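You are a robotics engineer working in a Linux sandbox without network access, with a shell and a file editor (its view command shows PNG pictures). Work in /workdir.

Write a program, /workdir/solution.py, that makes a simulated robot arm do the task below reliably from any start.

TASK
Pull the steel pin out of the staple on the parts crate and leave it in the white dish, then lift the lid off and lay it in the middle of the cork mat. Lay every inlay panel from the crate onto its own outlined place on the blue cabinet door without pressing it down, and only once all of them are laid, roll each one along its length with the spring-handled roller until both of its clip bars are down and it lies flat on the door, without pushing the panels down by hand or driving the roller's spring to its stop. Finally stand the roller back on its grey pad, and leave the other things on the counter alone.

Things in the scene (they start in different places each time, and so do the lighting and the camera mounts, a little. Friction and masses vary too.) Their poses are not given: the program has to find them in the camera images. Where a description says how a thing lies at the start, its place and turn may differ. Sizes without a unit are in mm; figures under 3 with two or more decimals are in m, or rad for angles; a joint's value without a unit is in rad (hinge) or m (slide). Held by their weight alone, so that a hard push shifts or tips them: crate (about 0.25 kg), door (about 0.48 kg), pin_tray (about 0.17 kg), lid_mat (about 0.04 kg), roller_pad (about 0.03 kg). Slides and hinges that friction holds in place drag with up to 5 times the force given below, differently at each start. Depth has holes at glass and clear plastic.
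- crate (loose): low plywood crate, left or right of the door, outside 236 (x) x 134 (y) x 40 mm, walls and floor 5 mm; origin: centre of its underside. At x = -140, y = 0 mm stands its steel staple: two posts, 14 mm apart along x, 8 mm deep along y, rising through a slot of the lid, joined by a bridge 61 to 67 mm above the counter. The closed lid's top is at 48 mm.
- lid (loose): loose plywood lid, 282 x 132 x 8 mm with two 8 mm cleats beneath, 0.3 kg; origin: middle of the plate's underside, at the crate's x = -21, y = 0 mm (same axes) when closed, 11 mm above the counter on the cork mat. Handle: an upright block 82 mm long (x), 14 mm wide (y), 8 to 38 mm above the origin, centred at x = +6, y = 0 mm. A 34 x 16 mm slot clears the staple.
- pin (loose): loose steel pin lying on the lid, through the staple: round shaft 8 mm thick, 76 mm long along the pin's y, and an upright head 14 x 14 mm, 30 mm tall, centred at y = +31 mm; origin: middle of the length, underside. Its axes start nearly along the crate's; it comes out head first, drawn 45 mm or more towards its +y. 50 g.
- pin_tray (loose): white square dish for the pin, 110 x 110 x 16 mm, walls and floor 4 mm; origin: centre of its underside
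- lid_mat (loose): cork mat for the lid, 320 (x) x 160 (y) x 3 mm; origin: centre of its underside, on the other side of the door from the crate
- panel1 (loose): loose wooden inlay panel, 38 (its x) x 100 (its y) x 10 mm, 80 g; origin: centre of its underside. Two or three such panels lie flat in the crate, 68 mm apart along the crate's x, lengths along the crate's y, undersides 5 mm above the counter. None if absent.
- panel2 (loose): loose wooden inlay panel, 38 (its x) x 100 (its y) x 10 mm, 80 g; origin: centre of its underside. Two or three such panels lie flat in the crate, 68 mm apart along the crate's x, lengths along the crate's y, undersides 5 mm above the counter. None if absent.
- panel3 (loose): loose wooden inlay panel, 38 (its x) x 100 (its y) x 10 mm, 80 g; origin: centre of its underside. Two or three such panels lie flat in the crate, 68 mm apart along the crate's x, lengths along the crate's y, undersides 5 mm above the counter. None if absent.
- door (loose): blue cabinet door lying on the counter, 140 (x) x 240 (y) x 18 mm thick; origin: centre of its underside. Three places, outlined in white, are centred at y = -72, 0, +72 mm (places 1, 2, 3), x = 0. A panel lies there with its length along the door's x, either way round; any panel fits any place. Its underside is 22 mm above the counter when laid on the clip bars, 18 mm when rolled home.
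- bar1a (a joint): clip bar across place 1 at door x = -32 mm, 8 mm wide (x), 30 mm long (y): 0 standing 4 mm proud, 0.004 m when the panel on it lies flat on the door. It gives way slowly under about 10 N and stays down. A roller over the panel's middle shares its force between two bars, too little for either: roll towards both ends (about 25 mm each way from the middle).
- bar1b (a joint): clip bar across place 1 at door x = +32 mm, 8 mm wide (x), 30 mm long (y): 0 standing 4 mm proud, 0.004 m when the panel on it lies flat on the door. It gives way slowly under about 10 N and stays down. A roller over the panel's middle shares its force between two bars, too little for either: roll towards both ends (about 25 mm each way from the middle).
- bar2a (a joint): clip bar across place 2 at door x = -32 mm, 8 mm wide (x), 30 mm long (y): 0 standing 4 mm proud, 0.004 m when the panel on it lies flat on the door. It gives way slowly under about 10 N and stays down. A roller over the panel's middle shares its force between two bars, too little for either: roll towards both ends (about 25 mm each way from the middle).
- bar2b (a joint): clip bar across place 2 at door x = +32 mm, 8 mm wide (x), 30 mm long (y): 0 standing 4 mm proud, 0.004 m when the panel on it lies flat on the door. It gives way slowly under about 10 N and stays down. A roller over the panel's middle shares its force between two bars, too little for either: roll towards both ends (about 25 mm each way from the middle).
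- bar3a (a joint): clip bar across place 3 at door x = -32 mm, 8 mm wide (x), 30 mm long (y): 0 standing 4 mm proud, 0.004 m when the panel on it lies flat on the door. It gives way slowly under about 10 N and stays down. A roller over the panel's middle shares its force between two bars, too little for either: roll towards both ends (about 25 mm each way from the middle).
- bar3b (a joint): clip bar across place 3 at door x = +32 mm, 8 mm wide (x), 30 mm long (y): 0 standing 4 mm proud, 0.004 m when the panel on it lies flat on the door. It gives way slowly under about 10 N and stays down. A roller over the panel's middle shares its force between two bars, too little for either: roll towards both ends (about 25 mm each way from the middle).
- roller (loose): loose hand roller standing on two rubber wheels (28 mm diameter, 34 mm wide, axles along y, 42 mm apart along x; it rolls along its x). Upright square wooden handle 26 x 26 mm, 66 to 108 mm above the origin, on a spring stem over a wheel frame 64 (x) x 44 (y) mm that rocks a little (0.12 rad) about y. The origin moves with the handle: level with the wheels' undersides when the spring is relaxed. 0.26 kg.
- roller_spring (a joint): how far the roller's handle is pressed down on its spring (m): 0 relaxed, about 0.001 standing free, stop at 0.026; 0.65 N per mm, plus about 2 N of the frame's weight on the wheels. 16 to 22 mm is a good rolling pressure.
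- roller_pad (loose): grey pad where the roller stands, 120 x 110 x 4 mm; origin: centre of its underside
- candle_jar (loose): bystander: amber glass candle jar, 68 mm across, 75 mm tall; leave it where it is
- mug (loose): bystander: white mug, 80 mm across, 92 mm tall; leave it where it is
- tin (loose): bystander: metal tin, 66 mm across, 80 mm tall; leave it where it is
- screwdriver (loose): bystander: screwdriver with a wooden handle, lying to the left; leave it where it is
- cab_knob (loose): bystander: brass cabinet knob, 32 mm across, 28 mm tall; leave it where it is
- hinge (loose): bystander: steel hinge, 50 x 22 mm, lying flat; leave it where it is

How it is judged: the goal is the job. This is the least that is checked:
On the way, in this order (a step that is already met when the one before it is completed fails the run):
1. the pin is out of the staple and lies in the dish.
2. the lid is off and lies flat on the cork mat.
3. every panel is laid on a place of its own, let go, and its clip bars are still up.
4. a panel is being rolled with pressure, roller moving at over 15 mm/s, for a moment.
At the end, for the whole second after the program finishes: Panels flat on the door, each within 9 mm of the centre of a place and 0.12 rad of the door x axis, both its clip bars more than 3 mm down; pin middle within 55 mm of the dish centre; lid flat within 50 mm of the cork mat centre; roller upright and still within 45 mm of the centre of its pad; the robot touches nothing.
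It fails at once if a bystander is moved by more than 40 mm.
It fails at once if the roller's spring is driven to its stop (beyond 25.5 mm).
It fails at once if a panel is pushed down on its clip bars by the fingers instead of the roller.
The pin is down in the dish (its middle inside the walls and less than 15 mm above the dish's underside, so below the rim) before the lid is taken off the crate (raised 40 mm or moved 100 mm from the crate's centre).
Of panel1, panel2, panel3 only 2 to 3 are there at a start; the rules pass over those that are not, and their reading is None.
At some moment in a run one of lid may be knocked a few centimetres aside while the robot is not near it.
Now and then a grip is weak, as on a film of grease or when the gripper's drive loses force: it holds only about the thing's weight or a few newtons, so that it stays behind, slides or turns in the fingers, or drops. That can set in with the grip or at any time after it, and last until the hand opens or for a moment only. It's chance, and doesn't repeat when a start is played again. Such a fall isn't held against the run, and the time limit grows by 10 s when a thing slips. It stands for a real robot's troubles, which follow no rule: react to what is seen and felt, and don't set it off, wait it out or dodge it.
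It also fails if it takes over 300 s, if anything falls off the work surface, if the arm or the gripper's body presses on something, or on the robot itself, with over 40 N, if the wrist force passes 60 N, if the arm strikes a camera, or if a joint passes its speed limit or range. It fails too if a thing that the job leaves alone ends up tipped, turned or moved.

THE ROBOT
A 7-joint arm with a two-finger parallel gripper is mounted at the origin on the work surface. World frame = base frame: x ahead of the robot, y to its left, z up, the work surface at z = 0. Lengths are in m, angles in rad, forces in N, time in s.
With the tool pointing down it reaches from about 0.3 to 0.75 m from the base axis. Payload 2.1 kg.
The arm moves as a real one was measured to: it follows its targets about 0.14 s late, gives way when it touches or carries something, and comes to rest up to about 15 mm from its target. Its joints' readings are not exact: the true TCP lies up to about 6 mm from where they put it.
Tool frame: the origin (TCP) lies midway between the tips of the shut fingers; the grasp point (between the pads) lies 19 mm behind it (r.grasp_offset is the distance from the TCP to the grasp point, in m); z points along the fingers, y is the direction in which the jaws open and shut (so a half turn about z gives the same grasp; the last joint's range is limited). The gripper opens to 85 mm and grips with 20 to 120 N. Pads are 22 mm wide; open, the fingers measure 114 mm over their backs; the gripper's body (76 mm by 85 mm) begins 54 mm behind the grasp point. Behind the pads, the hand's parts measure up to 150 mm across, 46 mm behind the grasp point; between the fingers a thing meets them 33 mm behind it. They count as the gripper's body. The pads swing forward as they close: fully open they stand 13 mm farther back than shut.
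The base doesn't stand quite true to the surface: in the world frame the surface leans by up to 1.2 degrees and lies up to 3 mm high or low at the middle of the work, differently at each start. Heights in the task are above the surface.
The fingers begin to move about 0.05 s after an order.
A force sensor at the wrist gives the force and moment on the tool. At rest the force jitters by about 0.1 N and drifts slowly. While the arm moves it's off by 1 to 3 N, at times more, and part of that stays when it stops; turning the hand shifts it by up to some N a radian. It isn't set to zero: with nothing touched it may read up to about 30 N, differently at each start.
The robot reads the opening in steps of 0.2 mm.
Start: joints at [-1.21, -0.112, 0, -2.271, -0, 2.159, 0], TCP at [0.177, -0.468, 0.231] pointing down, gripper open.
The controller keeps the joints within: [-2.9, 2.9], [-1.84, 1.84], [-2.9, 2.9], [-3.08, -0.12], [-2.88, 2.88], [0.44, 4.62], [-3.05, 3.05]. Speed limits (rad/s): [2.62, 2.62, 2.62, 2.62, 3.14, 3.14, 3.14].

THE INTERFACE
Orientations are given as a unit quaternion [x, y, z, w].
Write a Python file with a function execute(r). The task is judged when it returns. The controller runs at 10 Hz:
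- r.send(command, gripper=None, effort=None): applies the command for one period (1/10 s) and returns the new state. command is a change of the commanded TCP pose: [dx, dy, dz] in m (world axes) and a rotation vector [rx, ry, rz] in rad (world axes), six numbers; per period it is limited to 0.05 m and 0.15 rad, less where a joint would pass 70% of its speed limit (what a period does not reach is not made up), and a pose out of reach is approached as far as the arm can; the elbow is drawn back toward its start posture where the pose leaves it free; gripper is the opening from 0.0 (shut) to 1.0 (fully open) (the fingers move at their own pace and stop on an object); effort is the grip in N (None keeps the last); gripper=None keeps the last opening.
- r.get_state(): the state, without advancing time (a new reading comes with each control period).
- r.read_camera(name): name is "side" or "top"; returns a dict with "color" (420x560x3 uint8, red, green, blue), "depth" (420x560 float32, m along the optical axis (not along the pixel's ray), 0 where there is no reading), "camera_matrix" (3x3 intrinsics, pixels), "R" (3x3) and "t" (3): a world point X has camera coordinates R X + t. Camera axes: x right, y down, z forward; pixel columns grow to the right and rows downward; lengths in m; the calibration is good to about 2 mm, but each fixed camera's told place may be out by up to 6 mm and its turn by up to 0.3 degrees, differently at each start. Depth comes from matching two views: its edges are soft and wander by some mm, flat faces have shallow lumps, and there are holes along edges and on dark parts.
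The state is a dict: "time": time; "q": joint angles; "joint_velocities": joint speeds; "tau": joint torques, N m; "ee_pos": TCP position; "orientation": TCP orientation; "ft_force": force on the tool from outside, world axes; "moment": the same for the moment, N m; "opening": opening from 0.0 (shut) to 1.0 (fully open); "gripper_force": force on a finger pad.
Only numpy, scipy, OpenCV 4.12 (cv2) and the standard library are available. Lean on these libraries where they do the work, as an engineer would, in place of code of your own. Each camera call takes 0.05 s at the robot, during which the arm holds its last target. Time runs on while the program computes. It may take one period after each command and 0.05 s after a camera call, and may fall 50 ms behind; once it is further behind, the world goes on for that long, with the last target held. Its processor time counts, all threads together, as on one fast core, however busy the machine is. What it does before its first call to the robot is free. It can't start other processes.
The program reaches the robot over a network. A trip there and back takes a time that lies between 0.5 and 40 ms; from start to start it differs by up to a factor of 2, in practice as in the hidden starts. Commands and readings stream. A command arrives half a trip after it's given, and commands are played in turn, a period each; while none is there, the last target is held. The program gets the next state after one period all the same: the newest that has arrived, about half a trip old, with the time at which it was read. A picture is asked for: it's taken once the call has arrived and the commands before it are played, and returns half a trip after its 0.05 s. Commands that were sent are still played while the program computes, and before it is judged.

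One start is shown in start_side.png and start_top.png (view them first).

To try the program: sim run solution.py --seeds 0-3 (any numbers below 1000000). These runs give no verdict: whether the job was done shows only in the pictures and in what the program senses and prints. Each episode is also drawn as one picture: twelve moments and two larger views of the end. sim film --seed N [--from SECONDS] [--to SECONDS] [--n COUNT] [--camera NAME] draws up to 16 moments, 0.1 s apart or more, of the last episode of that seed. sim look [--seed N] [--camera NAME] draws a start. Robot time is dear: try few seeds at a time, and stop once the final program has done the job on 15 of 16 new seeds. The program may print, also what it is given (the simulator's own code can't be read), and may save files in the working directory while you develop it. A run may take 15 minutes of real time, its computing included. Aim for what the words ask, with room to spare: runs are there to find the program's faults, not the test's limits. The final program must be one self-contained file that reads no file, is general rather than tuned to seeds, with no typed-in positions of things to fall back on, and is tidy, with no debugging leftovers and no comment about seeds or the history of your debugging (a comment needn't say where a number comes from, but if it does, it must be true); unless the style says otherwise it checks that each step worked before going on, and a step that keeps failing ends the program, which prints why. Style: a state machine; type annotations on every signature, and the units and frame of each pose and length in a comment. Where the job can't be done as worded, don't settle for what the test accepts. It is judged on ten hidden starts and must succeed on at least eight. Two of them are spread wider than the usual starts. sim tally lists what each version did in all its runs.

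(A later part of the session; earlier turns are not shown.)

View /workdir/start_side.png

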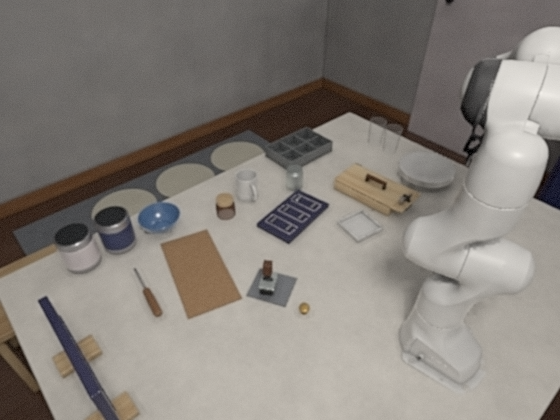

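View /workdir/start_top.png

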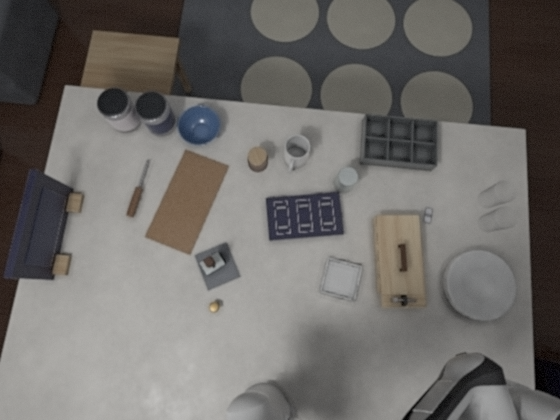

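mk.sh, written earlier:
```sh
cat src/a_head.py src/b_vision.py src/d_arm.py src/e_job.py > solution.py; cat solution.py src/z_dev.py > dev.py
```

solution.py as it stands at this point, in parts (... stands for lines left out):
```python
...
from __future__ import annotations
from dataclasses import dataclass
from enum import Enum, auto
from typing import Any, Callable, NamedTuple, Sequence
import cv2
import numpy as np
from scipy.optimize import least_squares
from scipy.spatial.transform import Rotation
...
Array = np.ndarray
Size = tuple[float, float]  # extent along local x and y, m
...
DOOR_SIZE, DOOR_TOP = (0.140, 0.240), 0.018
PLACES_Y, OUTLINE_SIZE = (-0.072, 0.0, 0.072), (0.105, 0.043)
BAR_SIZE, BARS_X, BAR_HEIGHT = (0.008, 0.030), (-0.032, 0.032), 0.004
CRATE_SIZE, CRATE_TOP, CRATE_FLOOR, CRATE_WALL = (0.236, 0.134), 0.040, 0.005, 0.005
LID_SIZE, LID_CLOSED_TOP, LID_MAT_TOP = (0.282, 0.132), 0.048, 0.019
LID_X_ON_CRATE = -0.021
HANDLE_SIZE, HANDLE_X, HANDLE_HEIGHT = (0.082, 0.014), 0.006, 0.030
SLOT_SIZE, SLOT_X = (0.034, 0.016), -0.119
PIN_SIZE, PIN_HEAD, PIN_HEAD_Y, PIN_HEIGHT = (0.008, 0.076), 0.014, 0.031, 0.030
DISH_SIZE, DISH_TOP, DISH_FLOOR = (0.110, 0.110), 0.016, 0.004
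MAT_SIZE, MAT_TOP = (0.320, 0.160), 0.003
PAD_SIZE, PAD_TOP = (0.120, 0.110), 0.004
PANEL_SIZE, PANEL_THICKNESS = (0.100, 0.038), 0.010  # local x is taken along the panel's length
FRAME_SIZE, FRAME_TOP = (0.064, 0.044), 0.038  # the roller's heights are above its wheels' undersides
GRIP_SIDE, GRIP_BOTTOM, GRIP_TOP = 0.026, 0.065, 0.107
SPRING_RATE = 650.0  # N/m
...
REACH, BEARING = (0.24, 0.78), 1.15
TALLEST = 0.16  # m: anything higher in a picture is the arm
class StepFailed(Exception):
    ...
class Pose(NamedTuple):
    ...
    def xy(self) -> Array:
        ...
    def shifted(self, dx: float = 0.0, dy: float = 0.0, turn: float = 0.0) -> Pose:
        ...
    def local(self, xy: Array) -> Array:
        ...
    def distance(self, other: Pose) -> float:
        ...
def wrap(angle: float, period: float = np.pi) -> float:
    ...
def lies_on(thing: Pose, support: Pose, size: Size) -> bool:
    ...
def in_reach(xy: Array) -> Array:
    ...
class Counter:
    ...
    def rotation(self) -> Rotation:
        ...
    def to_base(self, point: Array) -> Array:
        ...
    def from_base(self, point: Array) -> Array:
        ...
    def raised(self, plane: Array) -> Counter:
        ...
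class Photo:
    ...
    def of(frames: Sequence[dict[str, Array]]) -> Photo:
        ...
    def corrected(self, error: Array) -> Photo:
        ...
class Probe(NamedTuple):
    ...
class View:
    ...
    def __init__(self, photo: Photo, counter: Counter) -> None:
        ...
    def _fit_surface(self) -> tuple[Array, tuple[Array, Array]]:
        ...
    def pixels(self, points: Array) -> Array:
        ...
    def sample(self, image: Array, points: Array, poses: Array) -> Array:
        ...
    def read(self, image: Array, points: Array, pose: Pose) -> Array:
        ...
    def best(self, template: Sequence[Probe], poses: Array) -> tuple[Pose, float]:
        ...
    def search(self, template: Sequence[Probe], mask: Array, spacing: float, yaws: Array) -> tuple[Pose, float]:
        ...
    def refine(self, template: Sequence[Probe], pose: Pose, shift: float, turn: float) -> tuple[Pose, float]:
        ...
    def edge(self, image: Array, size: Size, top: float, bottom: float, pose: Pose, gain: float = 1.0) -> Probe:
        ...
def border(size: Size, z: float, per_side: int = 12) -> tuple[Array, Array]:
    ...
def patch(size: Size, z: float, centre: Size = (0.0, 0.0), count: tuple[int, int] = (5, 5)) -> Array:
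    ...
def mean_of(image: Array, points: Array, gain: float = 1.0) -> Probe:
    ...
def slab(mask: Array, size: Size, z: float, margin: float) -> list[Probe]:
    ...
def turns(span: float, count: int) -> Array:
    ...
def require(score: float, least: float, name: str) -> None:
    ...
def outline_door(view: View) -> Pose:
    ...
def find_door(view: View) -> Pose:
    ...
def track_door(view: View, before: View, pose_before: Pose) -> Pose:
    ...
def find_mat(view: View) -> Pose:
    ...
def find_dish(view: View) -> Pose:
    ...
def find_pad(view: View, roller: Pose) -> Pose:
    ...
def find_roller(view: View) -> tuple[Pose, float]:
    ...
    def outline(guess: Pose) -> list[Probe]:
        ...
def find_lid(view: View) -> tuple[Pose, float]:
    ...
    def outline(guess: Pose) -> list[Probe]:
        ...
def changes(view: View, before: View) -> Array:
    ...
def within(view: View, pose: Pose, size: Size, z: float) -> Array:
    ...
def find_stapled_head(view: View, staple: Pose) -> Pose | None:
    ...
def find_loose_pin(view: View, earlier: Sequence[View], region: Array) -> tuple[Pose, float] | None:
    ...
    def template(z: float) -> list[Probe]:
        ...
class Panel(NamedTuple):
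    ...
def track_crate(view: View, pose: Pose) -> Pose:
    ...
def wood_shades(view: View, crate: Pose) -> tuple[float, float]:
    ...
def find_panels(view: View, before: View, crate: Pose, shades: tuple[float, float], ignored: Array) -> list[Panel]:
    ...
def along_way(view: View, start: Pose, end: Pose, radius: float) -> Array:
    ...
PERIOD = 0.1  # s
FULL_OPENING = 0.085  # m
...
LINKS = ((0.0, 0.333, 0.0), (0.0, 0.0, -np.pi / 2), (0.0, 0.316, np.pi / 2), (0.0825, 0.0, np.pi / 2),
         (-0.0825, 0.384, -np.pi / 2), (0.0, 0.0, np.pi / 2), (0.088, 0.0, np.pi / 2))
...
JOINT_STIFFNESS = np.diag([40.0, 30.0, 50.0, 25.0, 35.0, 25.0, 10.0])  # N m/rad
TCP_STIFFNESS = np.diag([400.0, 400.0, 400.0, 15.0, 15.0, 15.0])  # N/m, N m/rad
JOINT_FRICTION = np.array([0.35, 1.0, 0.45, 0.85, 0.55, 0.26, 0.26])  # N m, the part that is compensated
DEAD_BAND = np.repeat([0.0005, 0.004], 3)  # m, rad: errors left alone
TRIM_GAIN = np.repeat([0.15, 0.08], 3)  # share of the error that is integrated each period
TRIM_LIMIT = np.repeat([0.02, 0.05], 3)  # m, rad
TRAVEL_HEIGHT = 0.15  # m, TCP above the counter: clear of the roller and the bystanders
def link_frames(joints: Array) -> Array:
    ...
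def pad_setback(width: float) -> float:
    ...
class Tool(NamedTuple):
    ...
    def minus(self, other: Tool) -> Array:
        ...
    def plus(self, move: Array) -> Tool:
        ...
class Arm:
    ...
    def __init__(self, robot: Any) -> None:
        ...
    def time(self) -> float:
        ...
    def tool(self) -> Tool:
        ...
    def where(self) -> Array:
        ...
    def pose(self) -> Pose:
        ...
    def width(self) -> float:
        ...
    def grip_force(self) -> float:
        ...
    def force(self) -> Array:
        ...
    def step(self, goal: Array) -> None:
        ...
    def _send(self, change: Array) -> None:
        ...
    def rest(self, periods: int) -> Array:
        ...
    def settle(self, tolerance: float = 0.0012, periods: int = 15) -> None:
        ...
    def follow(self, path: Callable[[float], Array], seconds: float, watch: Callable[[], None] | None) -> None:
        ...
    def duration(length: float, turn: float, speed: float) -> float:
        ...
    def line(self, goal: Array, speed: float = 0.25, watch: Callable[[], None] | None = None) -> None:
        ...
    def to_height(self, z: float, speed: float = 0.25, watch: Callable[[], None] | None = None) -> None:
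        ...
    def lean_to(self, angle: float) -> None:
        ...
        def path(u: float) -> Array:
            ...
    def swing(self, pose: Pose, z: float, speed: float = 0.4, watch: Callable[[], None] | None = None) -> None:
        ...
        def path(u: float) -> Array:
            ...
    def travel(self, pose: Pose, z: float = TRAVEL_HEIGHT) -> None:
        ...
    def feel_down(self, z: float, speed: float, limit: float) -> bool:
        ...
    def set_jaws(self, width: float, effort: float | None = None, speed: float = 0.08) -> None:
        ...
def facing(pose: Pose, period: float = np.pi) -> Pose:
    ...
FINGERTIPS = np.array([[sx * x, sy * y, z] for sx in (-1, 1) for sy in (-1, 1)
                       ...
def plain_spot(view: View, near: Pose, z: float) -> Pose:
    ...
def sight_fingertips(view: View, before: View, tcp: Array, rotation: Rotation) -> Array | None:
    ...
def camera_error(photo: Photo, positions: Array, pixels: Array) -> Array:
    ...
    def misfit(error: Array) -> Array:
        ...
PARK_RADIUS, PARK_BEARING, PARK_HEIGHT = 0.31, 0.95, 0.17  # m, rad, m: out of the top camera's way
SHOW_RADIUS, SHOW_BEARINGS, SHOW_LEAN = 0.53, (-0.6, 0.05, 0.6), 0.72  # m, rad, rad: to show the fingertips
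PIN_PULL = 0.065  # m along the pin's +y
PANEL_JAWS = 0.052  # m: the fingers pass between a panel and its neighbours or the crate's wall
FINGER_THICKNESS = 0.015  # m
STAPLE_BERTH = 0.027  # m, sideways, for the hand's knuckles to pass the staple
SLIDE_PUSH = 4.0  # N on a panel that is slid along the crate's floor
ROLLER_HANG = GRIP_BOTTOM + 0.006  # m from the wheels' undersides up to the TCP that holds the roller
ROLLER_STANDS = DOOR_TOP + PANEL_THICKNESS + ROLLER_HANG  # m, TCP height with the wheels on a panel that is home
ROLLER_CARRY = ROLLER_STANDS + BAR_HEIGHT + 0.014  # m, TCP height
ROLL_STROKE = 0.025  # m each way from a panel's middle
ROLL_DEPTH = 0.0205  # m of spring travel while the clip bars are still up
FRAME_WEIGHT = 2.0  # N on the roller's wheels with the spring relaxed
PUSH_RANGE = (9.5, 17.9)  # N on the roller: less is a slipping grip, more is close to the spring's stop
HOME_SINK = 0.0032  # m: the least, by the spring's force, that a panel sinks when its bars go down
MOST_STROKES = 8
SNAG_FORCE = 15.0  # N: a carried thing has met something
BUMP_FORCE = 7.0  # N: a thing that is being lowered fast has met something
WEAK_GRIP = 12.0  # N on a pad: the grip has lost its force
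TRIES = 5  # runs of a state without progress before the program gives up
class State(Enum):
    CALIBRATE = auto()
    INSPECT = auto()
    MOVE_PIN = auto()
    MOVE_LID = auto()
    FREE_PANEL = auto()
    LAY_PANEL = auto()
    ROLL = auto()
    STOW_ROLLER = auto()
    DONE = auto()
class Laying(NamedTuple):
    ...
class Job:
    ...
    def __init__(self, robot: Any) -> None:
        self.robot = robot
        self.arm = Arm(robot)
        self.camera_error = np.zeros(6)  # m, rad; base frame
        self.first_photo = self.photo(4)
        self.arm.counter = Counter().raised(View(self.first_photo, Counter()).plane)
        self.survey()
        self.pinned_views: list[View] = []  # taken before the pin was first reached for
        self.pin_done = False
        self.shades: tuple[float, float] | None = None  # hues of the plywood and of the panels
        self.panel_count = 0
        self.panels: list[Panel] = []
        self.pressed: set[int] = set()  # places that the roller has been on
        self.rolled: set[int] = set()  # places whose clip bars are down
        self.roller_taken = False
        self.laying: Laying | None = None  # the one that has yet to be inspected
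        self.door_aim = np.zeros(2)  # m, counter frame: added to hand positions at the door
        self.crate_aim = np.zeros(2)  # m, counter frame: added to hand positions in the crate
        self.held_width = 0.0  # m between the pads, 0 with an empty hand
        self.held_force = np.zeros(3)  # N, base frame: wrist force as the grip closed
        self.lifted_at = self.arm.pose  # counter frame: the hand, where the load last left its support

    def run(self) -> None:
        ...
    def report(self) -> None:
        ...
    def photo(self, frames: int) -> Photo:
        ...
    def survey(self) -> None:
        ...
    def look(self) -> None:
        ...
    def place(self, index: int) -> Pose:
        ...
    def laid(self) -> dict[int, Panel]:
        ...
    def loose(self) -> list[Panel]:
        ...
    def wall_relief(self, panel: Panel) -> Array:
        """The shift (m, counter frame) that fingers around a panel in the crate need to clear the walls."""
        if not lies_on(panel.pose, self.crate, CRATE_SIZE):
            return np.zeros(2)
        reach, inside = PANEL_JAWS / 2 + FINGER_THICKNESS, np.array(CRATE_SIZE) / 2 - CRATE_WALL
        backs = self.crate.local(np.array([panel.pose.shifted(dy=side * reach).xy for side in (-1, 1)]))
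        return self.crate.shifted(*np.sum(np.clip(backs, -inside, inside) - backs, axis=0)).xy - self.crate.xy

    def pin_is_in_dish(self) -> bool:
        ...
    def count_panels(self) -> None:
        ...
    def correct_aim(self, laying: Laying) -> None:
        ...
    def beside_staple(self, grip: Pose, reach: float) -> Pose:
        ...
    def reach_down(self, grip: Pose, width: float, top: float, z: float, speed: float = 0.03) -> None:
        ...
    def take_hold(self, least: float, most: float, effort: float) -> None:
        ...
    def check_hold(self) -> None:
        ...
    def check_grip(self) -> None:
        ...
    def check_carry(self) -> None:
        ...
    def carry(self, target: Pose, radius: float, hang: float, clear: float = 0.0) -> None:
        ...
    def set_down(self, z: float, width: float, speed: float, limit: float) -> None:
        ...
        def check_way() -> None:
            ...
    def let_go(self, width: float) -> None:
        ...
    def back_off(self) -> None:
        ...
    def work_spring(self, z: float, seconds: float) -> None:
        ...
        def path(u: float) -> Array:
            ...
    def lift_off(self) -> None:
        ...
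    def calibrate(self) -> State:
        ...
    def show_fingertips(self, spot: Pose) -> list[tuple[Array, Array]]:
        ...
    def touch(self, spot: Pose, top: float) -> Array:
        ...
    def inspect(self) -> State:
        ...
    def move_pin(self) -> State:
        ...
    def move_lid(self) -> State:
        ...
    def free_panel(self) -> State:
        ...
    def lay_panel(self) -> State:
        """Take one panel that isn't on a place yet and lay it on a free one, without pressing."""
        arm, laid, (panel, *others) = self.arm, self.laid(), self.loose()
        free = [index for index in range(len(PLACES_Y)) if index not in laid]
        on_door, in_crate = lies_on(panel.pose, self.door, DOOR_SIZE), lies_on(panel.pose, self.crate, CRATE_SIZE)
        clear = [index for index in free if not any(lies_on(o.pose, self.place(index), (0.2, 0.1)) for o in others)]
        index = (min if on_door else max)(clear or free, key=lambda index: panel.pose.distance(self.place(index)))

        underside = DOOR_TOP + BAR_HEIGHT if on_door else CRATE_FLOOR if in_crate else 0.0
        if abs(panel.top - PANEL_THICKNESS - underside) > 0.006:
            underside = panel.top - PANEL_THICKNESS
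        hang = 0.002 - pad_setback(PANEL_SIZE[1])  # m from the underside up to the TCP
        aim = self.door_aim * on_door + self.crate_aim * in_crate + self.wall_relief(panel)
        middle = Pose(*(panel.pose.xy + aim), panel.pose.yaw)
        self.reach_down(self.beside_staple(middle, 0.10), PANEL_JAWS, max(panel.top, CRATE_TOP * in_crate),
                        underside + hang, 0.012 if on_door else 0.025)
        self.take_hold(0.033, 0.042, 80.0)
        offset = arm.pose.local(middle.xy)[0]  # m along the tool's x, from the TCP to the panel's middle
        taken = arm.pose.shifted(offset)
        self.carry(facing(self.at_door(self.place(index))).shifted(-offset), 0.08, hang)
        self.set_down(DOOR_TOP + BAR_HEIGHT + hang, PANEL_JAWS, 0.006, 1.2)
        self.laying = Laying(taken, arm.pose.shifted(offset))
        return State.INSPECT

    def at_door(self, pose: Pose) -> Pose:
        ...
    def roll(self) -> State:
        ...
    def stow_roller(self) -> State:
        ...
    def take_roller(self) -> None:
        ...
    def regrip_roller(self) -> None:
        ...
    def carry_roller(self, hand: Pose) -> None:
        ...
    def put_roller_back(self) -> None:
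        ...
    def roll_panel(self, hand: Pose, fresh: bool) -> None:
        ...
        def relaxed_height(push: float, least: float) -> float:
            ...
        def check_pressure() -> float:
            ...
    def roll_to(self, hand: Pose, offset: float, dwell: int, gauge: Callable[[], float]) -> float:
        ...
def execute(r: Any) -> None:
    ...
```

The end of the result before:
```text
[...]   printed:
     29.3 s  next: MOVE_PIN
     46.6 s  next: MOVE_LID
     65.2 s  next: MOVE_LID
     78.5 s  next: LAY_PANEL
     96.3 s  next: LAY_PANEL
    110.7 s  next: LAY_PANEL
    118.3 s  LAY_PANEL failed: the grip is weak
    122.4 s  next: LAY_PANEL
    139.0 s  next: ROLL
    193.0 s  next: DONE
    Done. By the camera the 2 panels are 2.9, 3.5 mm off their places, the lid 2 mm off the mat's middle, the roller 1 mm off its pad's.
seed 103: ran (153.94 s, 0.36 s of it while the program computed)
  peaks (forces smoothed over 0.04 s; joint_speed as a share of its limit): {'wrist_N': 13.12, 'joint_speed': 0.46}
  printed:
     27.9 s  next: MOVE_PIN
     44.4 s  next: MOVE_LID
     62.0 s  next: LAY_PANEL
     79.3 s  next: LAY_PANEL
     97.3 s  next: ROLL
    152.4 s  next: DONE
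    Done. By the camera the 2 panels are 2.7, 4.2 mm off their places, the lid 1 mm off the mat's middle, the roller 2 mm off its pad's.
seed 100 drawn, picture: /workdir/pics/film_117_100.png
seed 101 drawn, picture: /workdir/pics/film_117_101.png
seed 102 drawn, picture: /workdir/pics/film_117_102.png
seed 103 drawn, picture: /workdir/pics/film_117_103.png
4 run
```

```bash
cd /workdir && cat > ends.py <<'E'
import cv2,numpy as np,glob,sys
T=[]
for s in sys.argv[1:]:
    f=max(glob.glob(f'pics/film_*_{s}.png'),key=lambda f:int(f.split('_')[1]));im=cv2.imread(f)[675:]
    a=np.hstack([cv2.resize(im[90:340,70:530],None,fx=2,fy=2,interpolation=cv2.INTER_CUBIC),cv2.resize(im[110:360,680:1140],None,fx=2,fy=2,interpolation=cv2.INTER_CUBIC)]);cv2.putText(a,s,(5,25),0,.8,(0,0,255),2);T.append(a)
cv2.imwrite('a.png',np.vstack(T))
E
python3 ends.py 100 101 102 103
```

View /workdir/a.png

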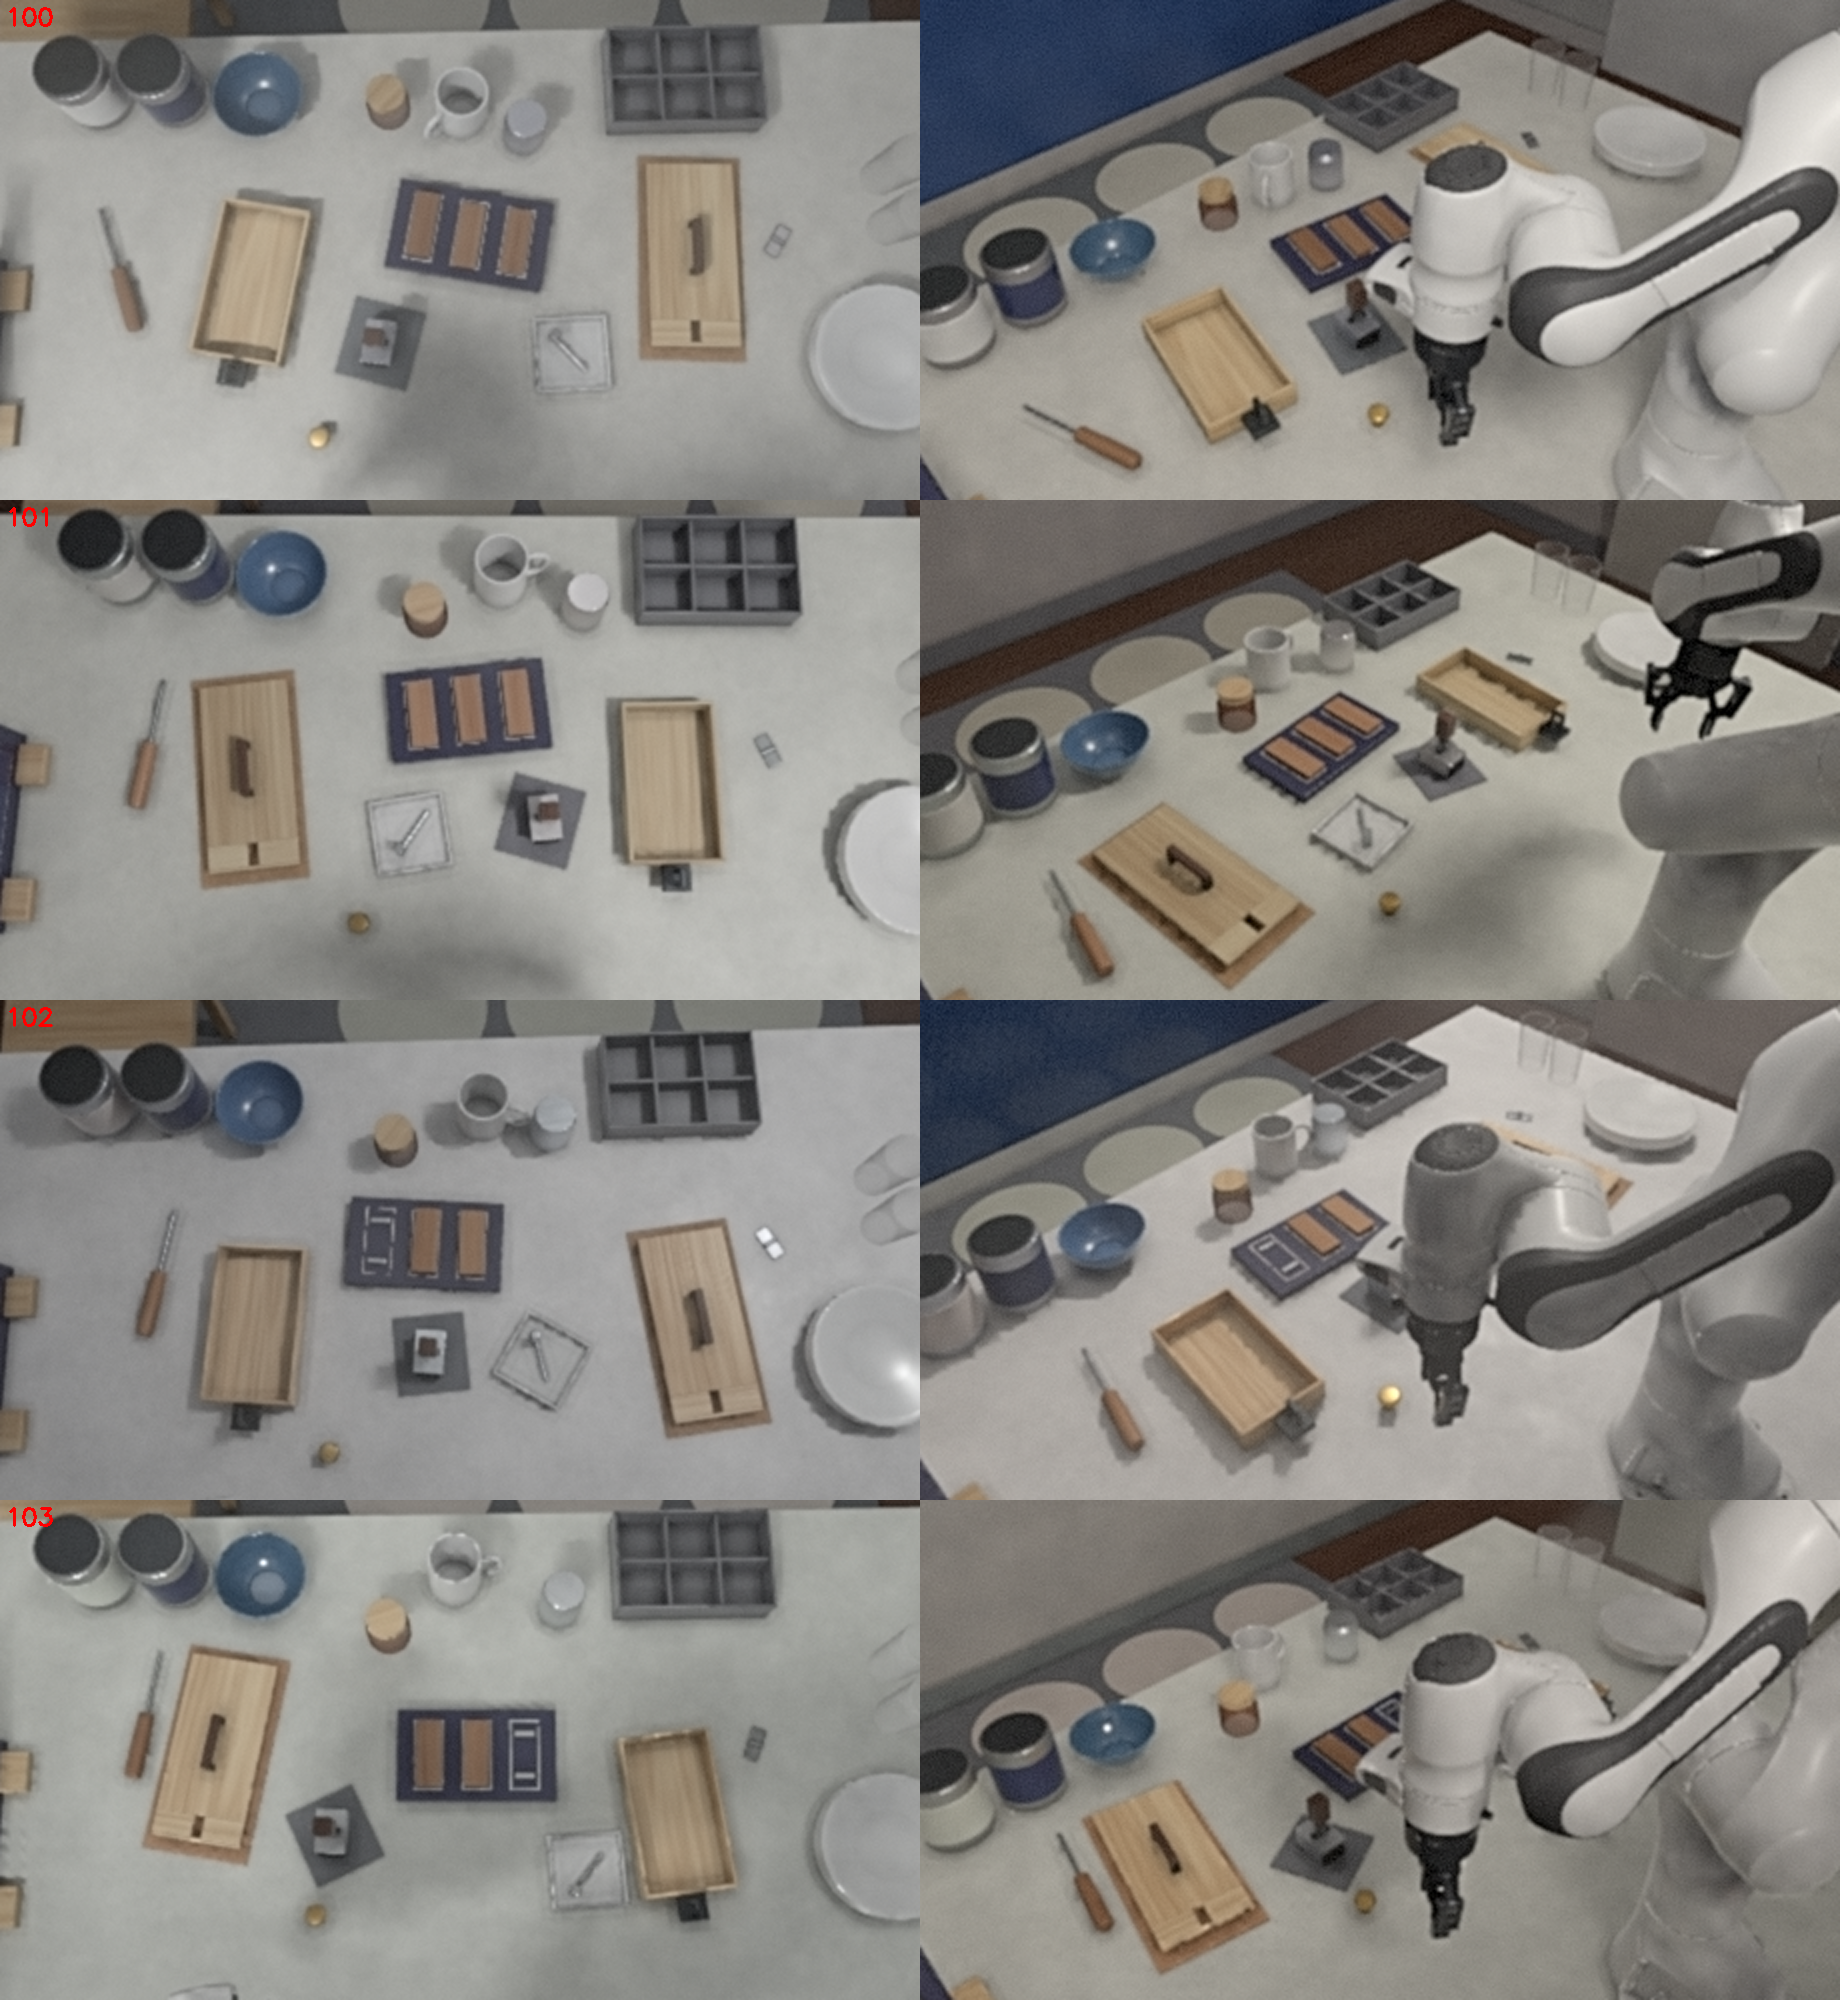

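```bash
cd /workdir && python3 - <<'E'
def rep(a,b):
    global s
    assert s.count(a)==1,(s.count(a),a)
    s=s.replace(a,b)
s=open('src/e_job.py').read()
rep('''        self.reach_down(self.beside_staple(middle, 0.10), PANEL_JAWS, max(panel.top, CRATE_TOP * in_crate),
                        underside + hang, 0.012 if on_door else 0.025)
''','''        try:
            self.reach_down(self.beside_staple(middle, 0.10), PANEL_JAWS, max(panel.top, CRATE_TOP * in_crate),
                            underside + hang, 0.012 if on_door else 0.025)
        except StepFailed:
            if in_crate and arm.where[2] > panel.top:  # a finger came down on the rim
                self.finger_room += 0.004
            raise
''')
rep("PANEL_JAWS / 2 + FINGER_THICKNESS, np","PANEL_JAWS / 2 + self.finger_room, np")
rep('''        self.held_width = 0.0  # m between''','''        self.finger_room = FINGER_THICKNESS  # m kept between a finger's pad and the crate's wall
        self.held_width = 0.0  # m between''')
open('src/e_job.py','w').write(s)
E
sh mk.sh; sim run solution.py --seeds 200-203 | grep -v "next: \(LAY\|MOVE_PIN\|ROLL\|DONE\)" ; python3 ends.py 200 201 202 203
```

View /workdir/a.png

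```text
seed 200: ran (193.82 s, 0.44 s of it while the program computed)
  peaks (forces smoothed over 0.04 s; joint_speed as a share of its limit): {'wrist_N': 13.17, 'joint_speed': 0.5}
  printed:
     46.9 s  next: MOVE_LID
    Done. By the camera the 3 panels are 3.6, 2.0, 2.1 mm off their places, the lid 2 mm off the mat's middle, the roller 2 mm off its pad's.
seed 201: ran (200.93 s, 0.49 s of it while the program computed)
  peaks (forces smoothed over 0.04 s; joint_speed as a share of its limit): {'wrist_N': 13.86, 'joint_speed': 0.51}
  printed:
     46.0 s  next: MOVE_LID
     98.4 s  next: FREE_PANEL
    Done. By the camera the 3 panels are 1.4, 2.4, 1.4 mm off their places, the lid 4 mm off the mat's middle, the roller 3 mm off its pad's.
seed 202: ran (173.98 s, 0.41 s of it while the program computed)
  peaks (forces smoothed over 0.04 s; joint_speed as a share of its limit): {'wrist_N': 13.61, 'joint_speed': 0.48}
  printed:
     47.3 s  next: MOVE_LID
     92.3 s  LAY_PANEL failed: the grip is weak
    Done. By the camera the 2 panels are 4.8, 2.9 mm off their places, the lid 2 mm off the mat's middle, the roller 0 mm off its pad's.
seed 203: ran (171.97 s, 0.32 s of it while the program computed)
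  peaks (forces smoothed over 0.04 s; joint_speed as a share of its limit): {'wrist_N': 13.25, 'joint_speed': 0.48}
  printed:
     45.4 s  next: MOVE_LID
     51.2 s  MOVE_LID failed: the grip is weak
     55.7 s  next: MOVE_LID
     91.1 s  next: FREE_PANEL
    Done. By the camera the 2 panels are 1.5, 4.2 mm off their places, the lid 2 mm off the mat's middle, the roller 3 mm off its pad's.
seed 200 drawn, picture: /workdir/pics/film_121_200.png
seed 201 drawn, picture: /workdir/pics/film_121_201.png
seed 202 drawn, picture: /workdir/pics/film_121_202.png
seed 203 drawn, picture: /workdir/pics/film_121_203.png
4 run
```

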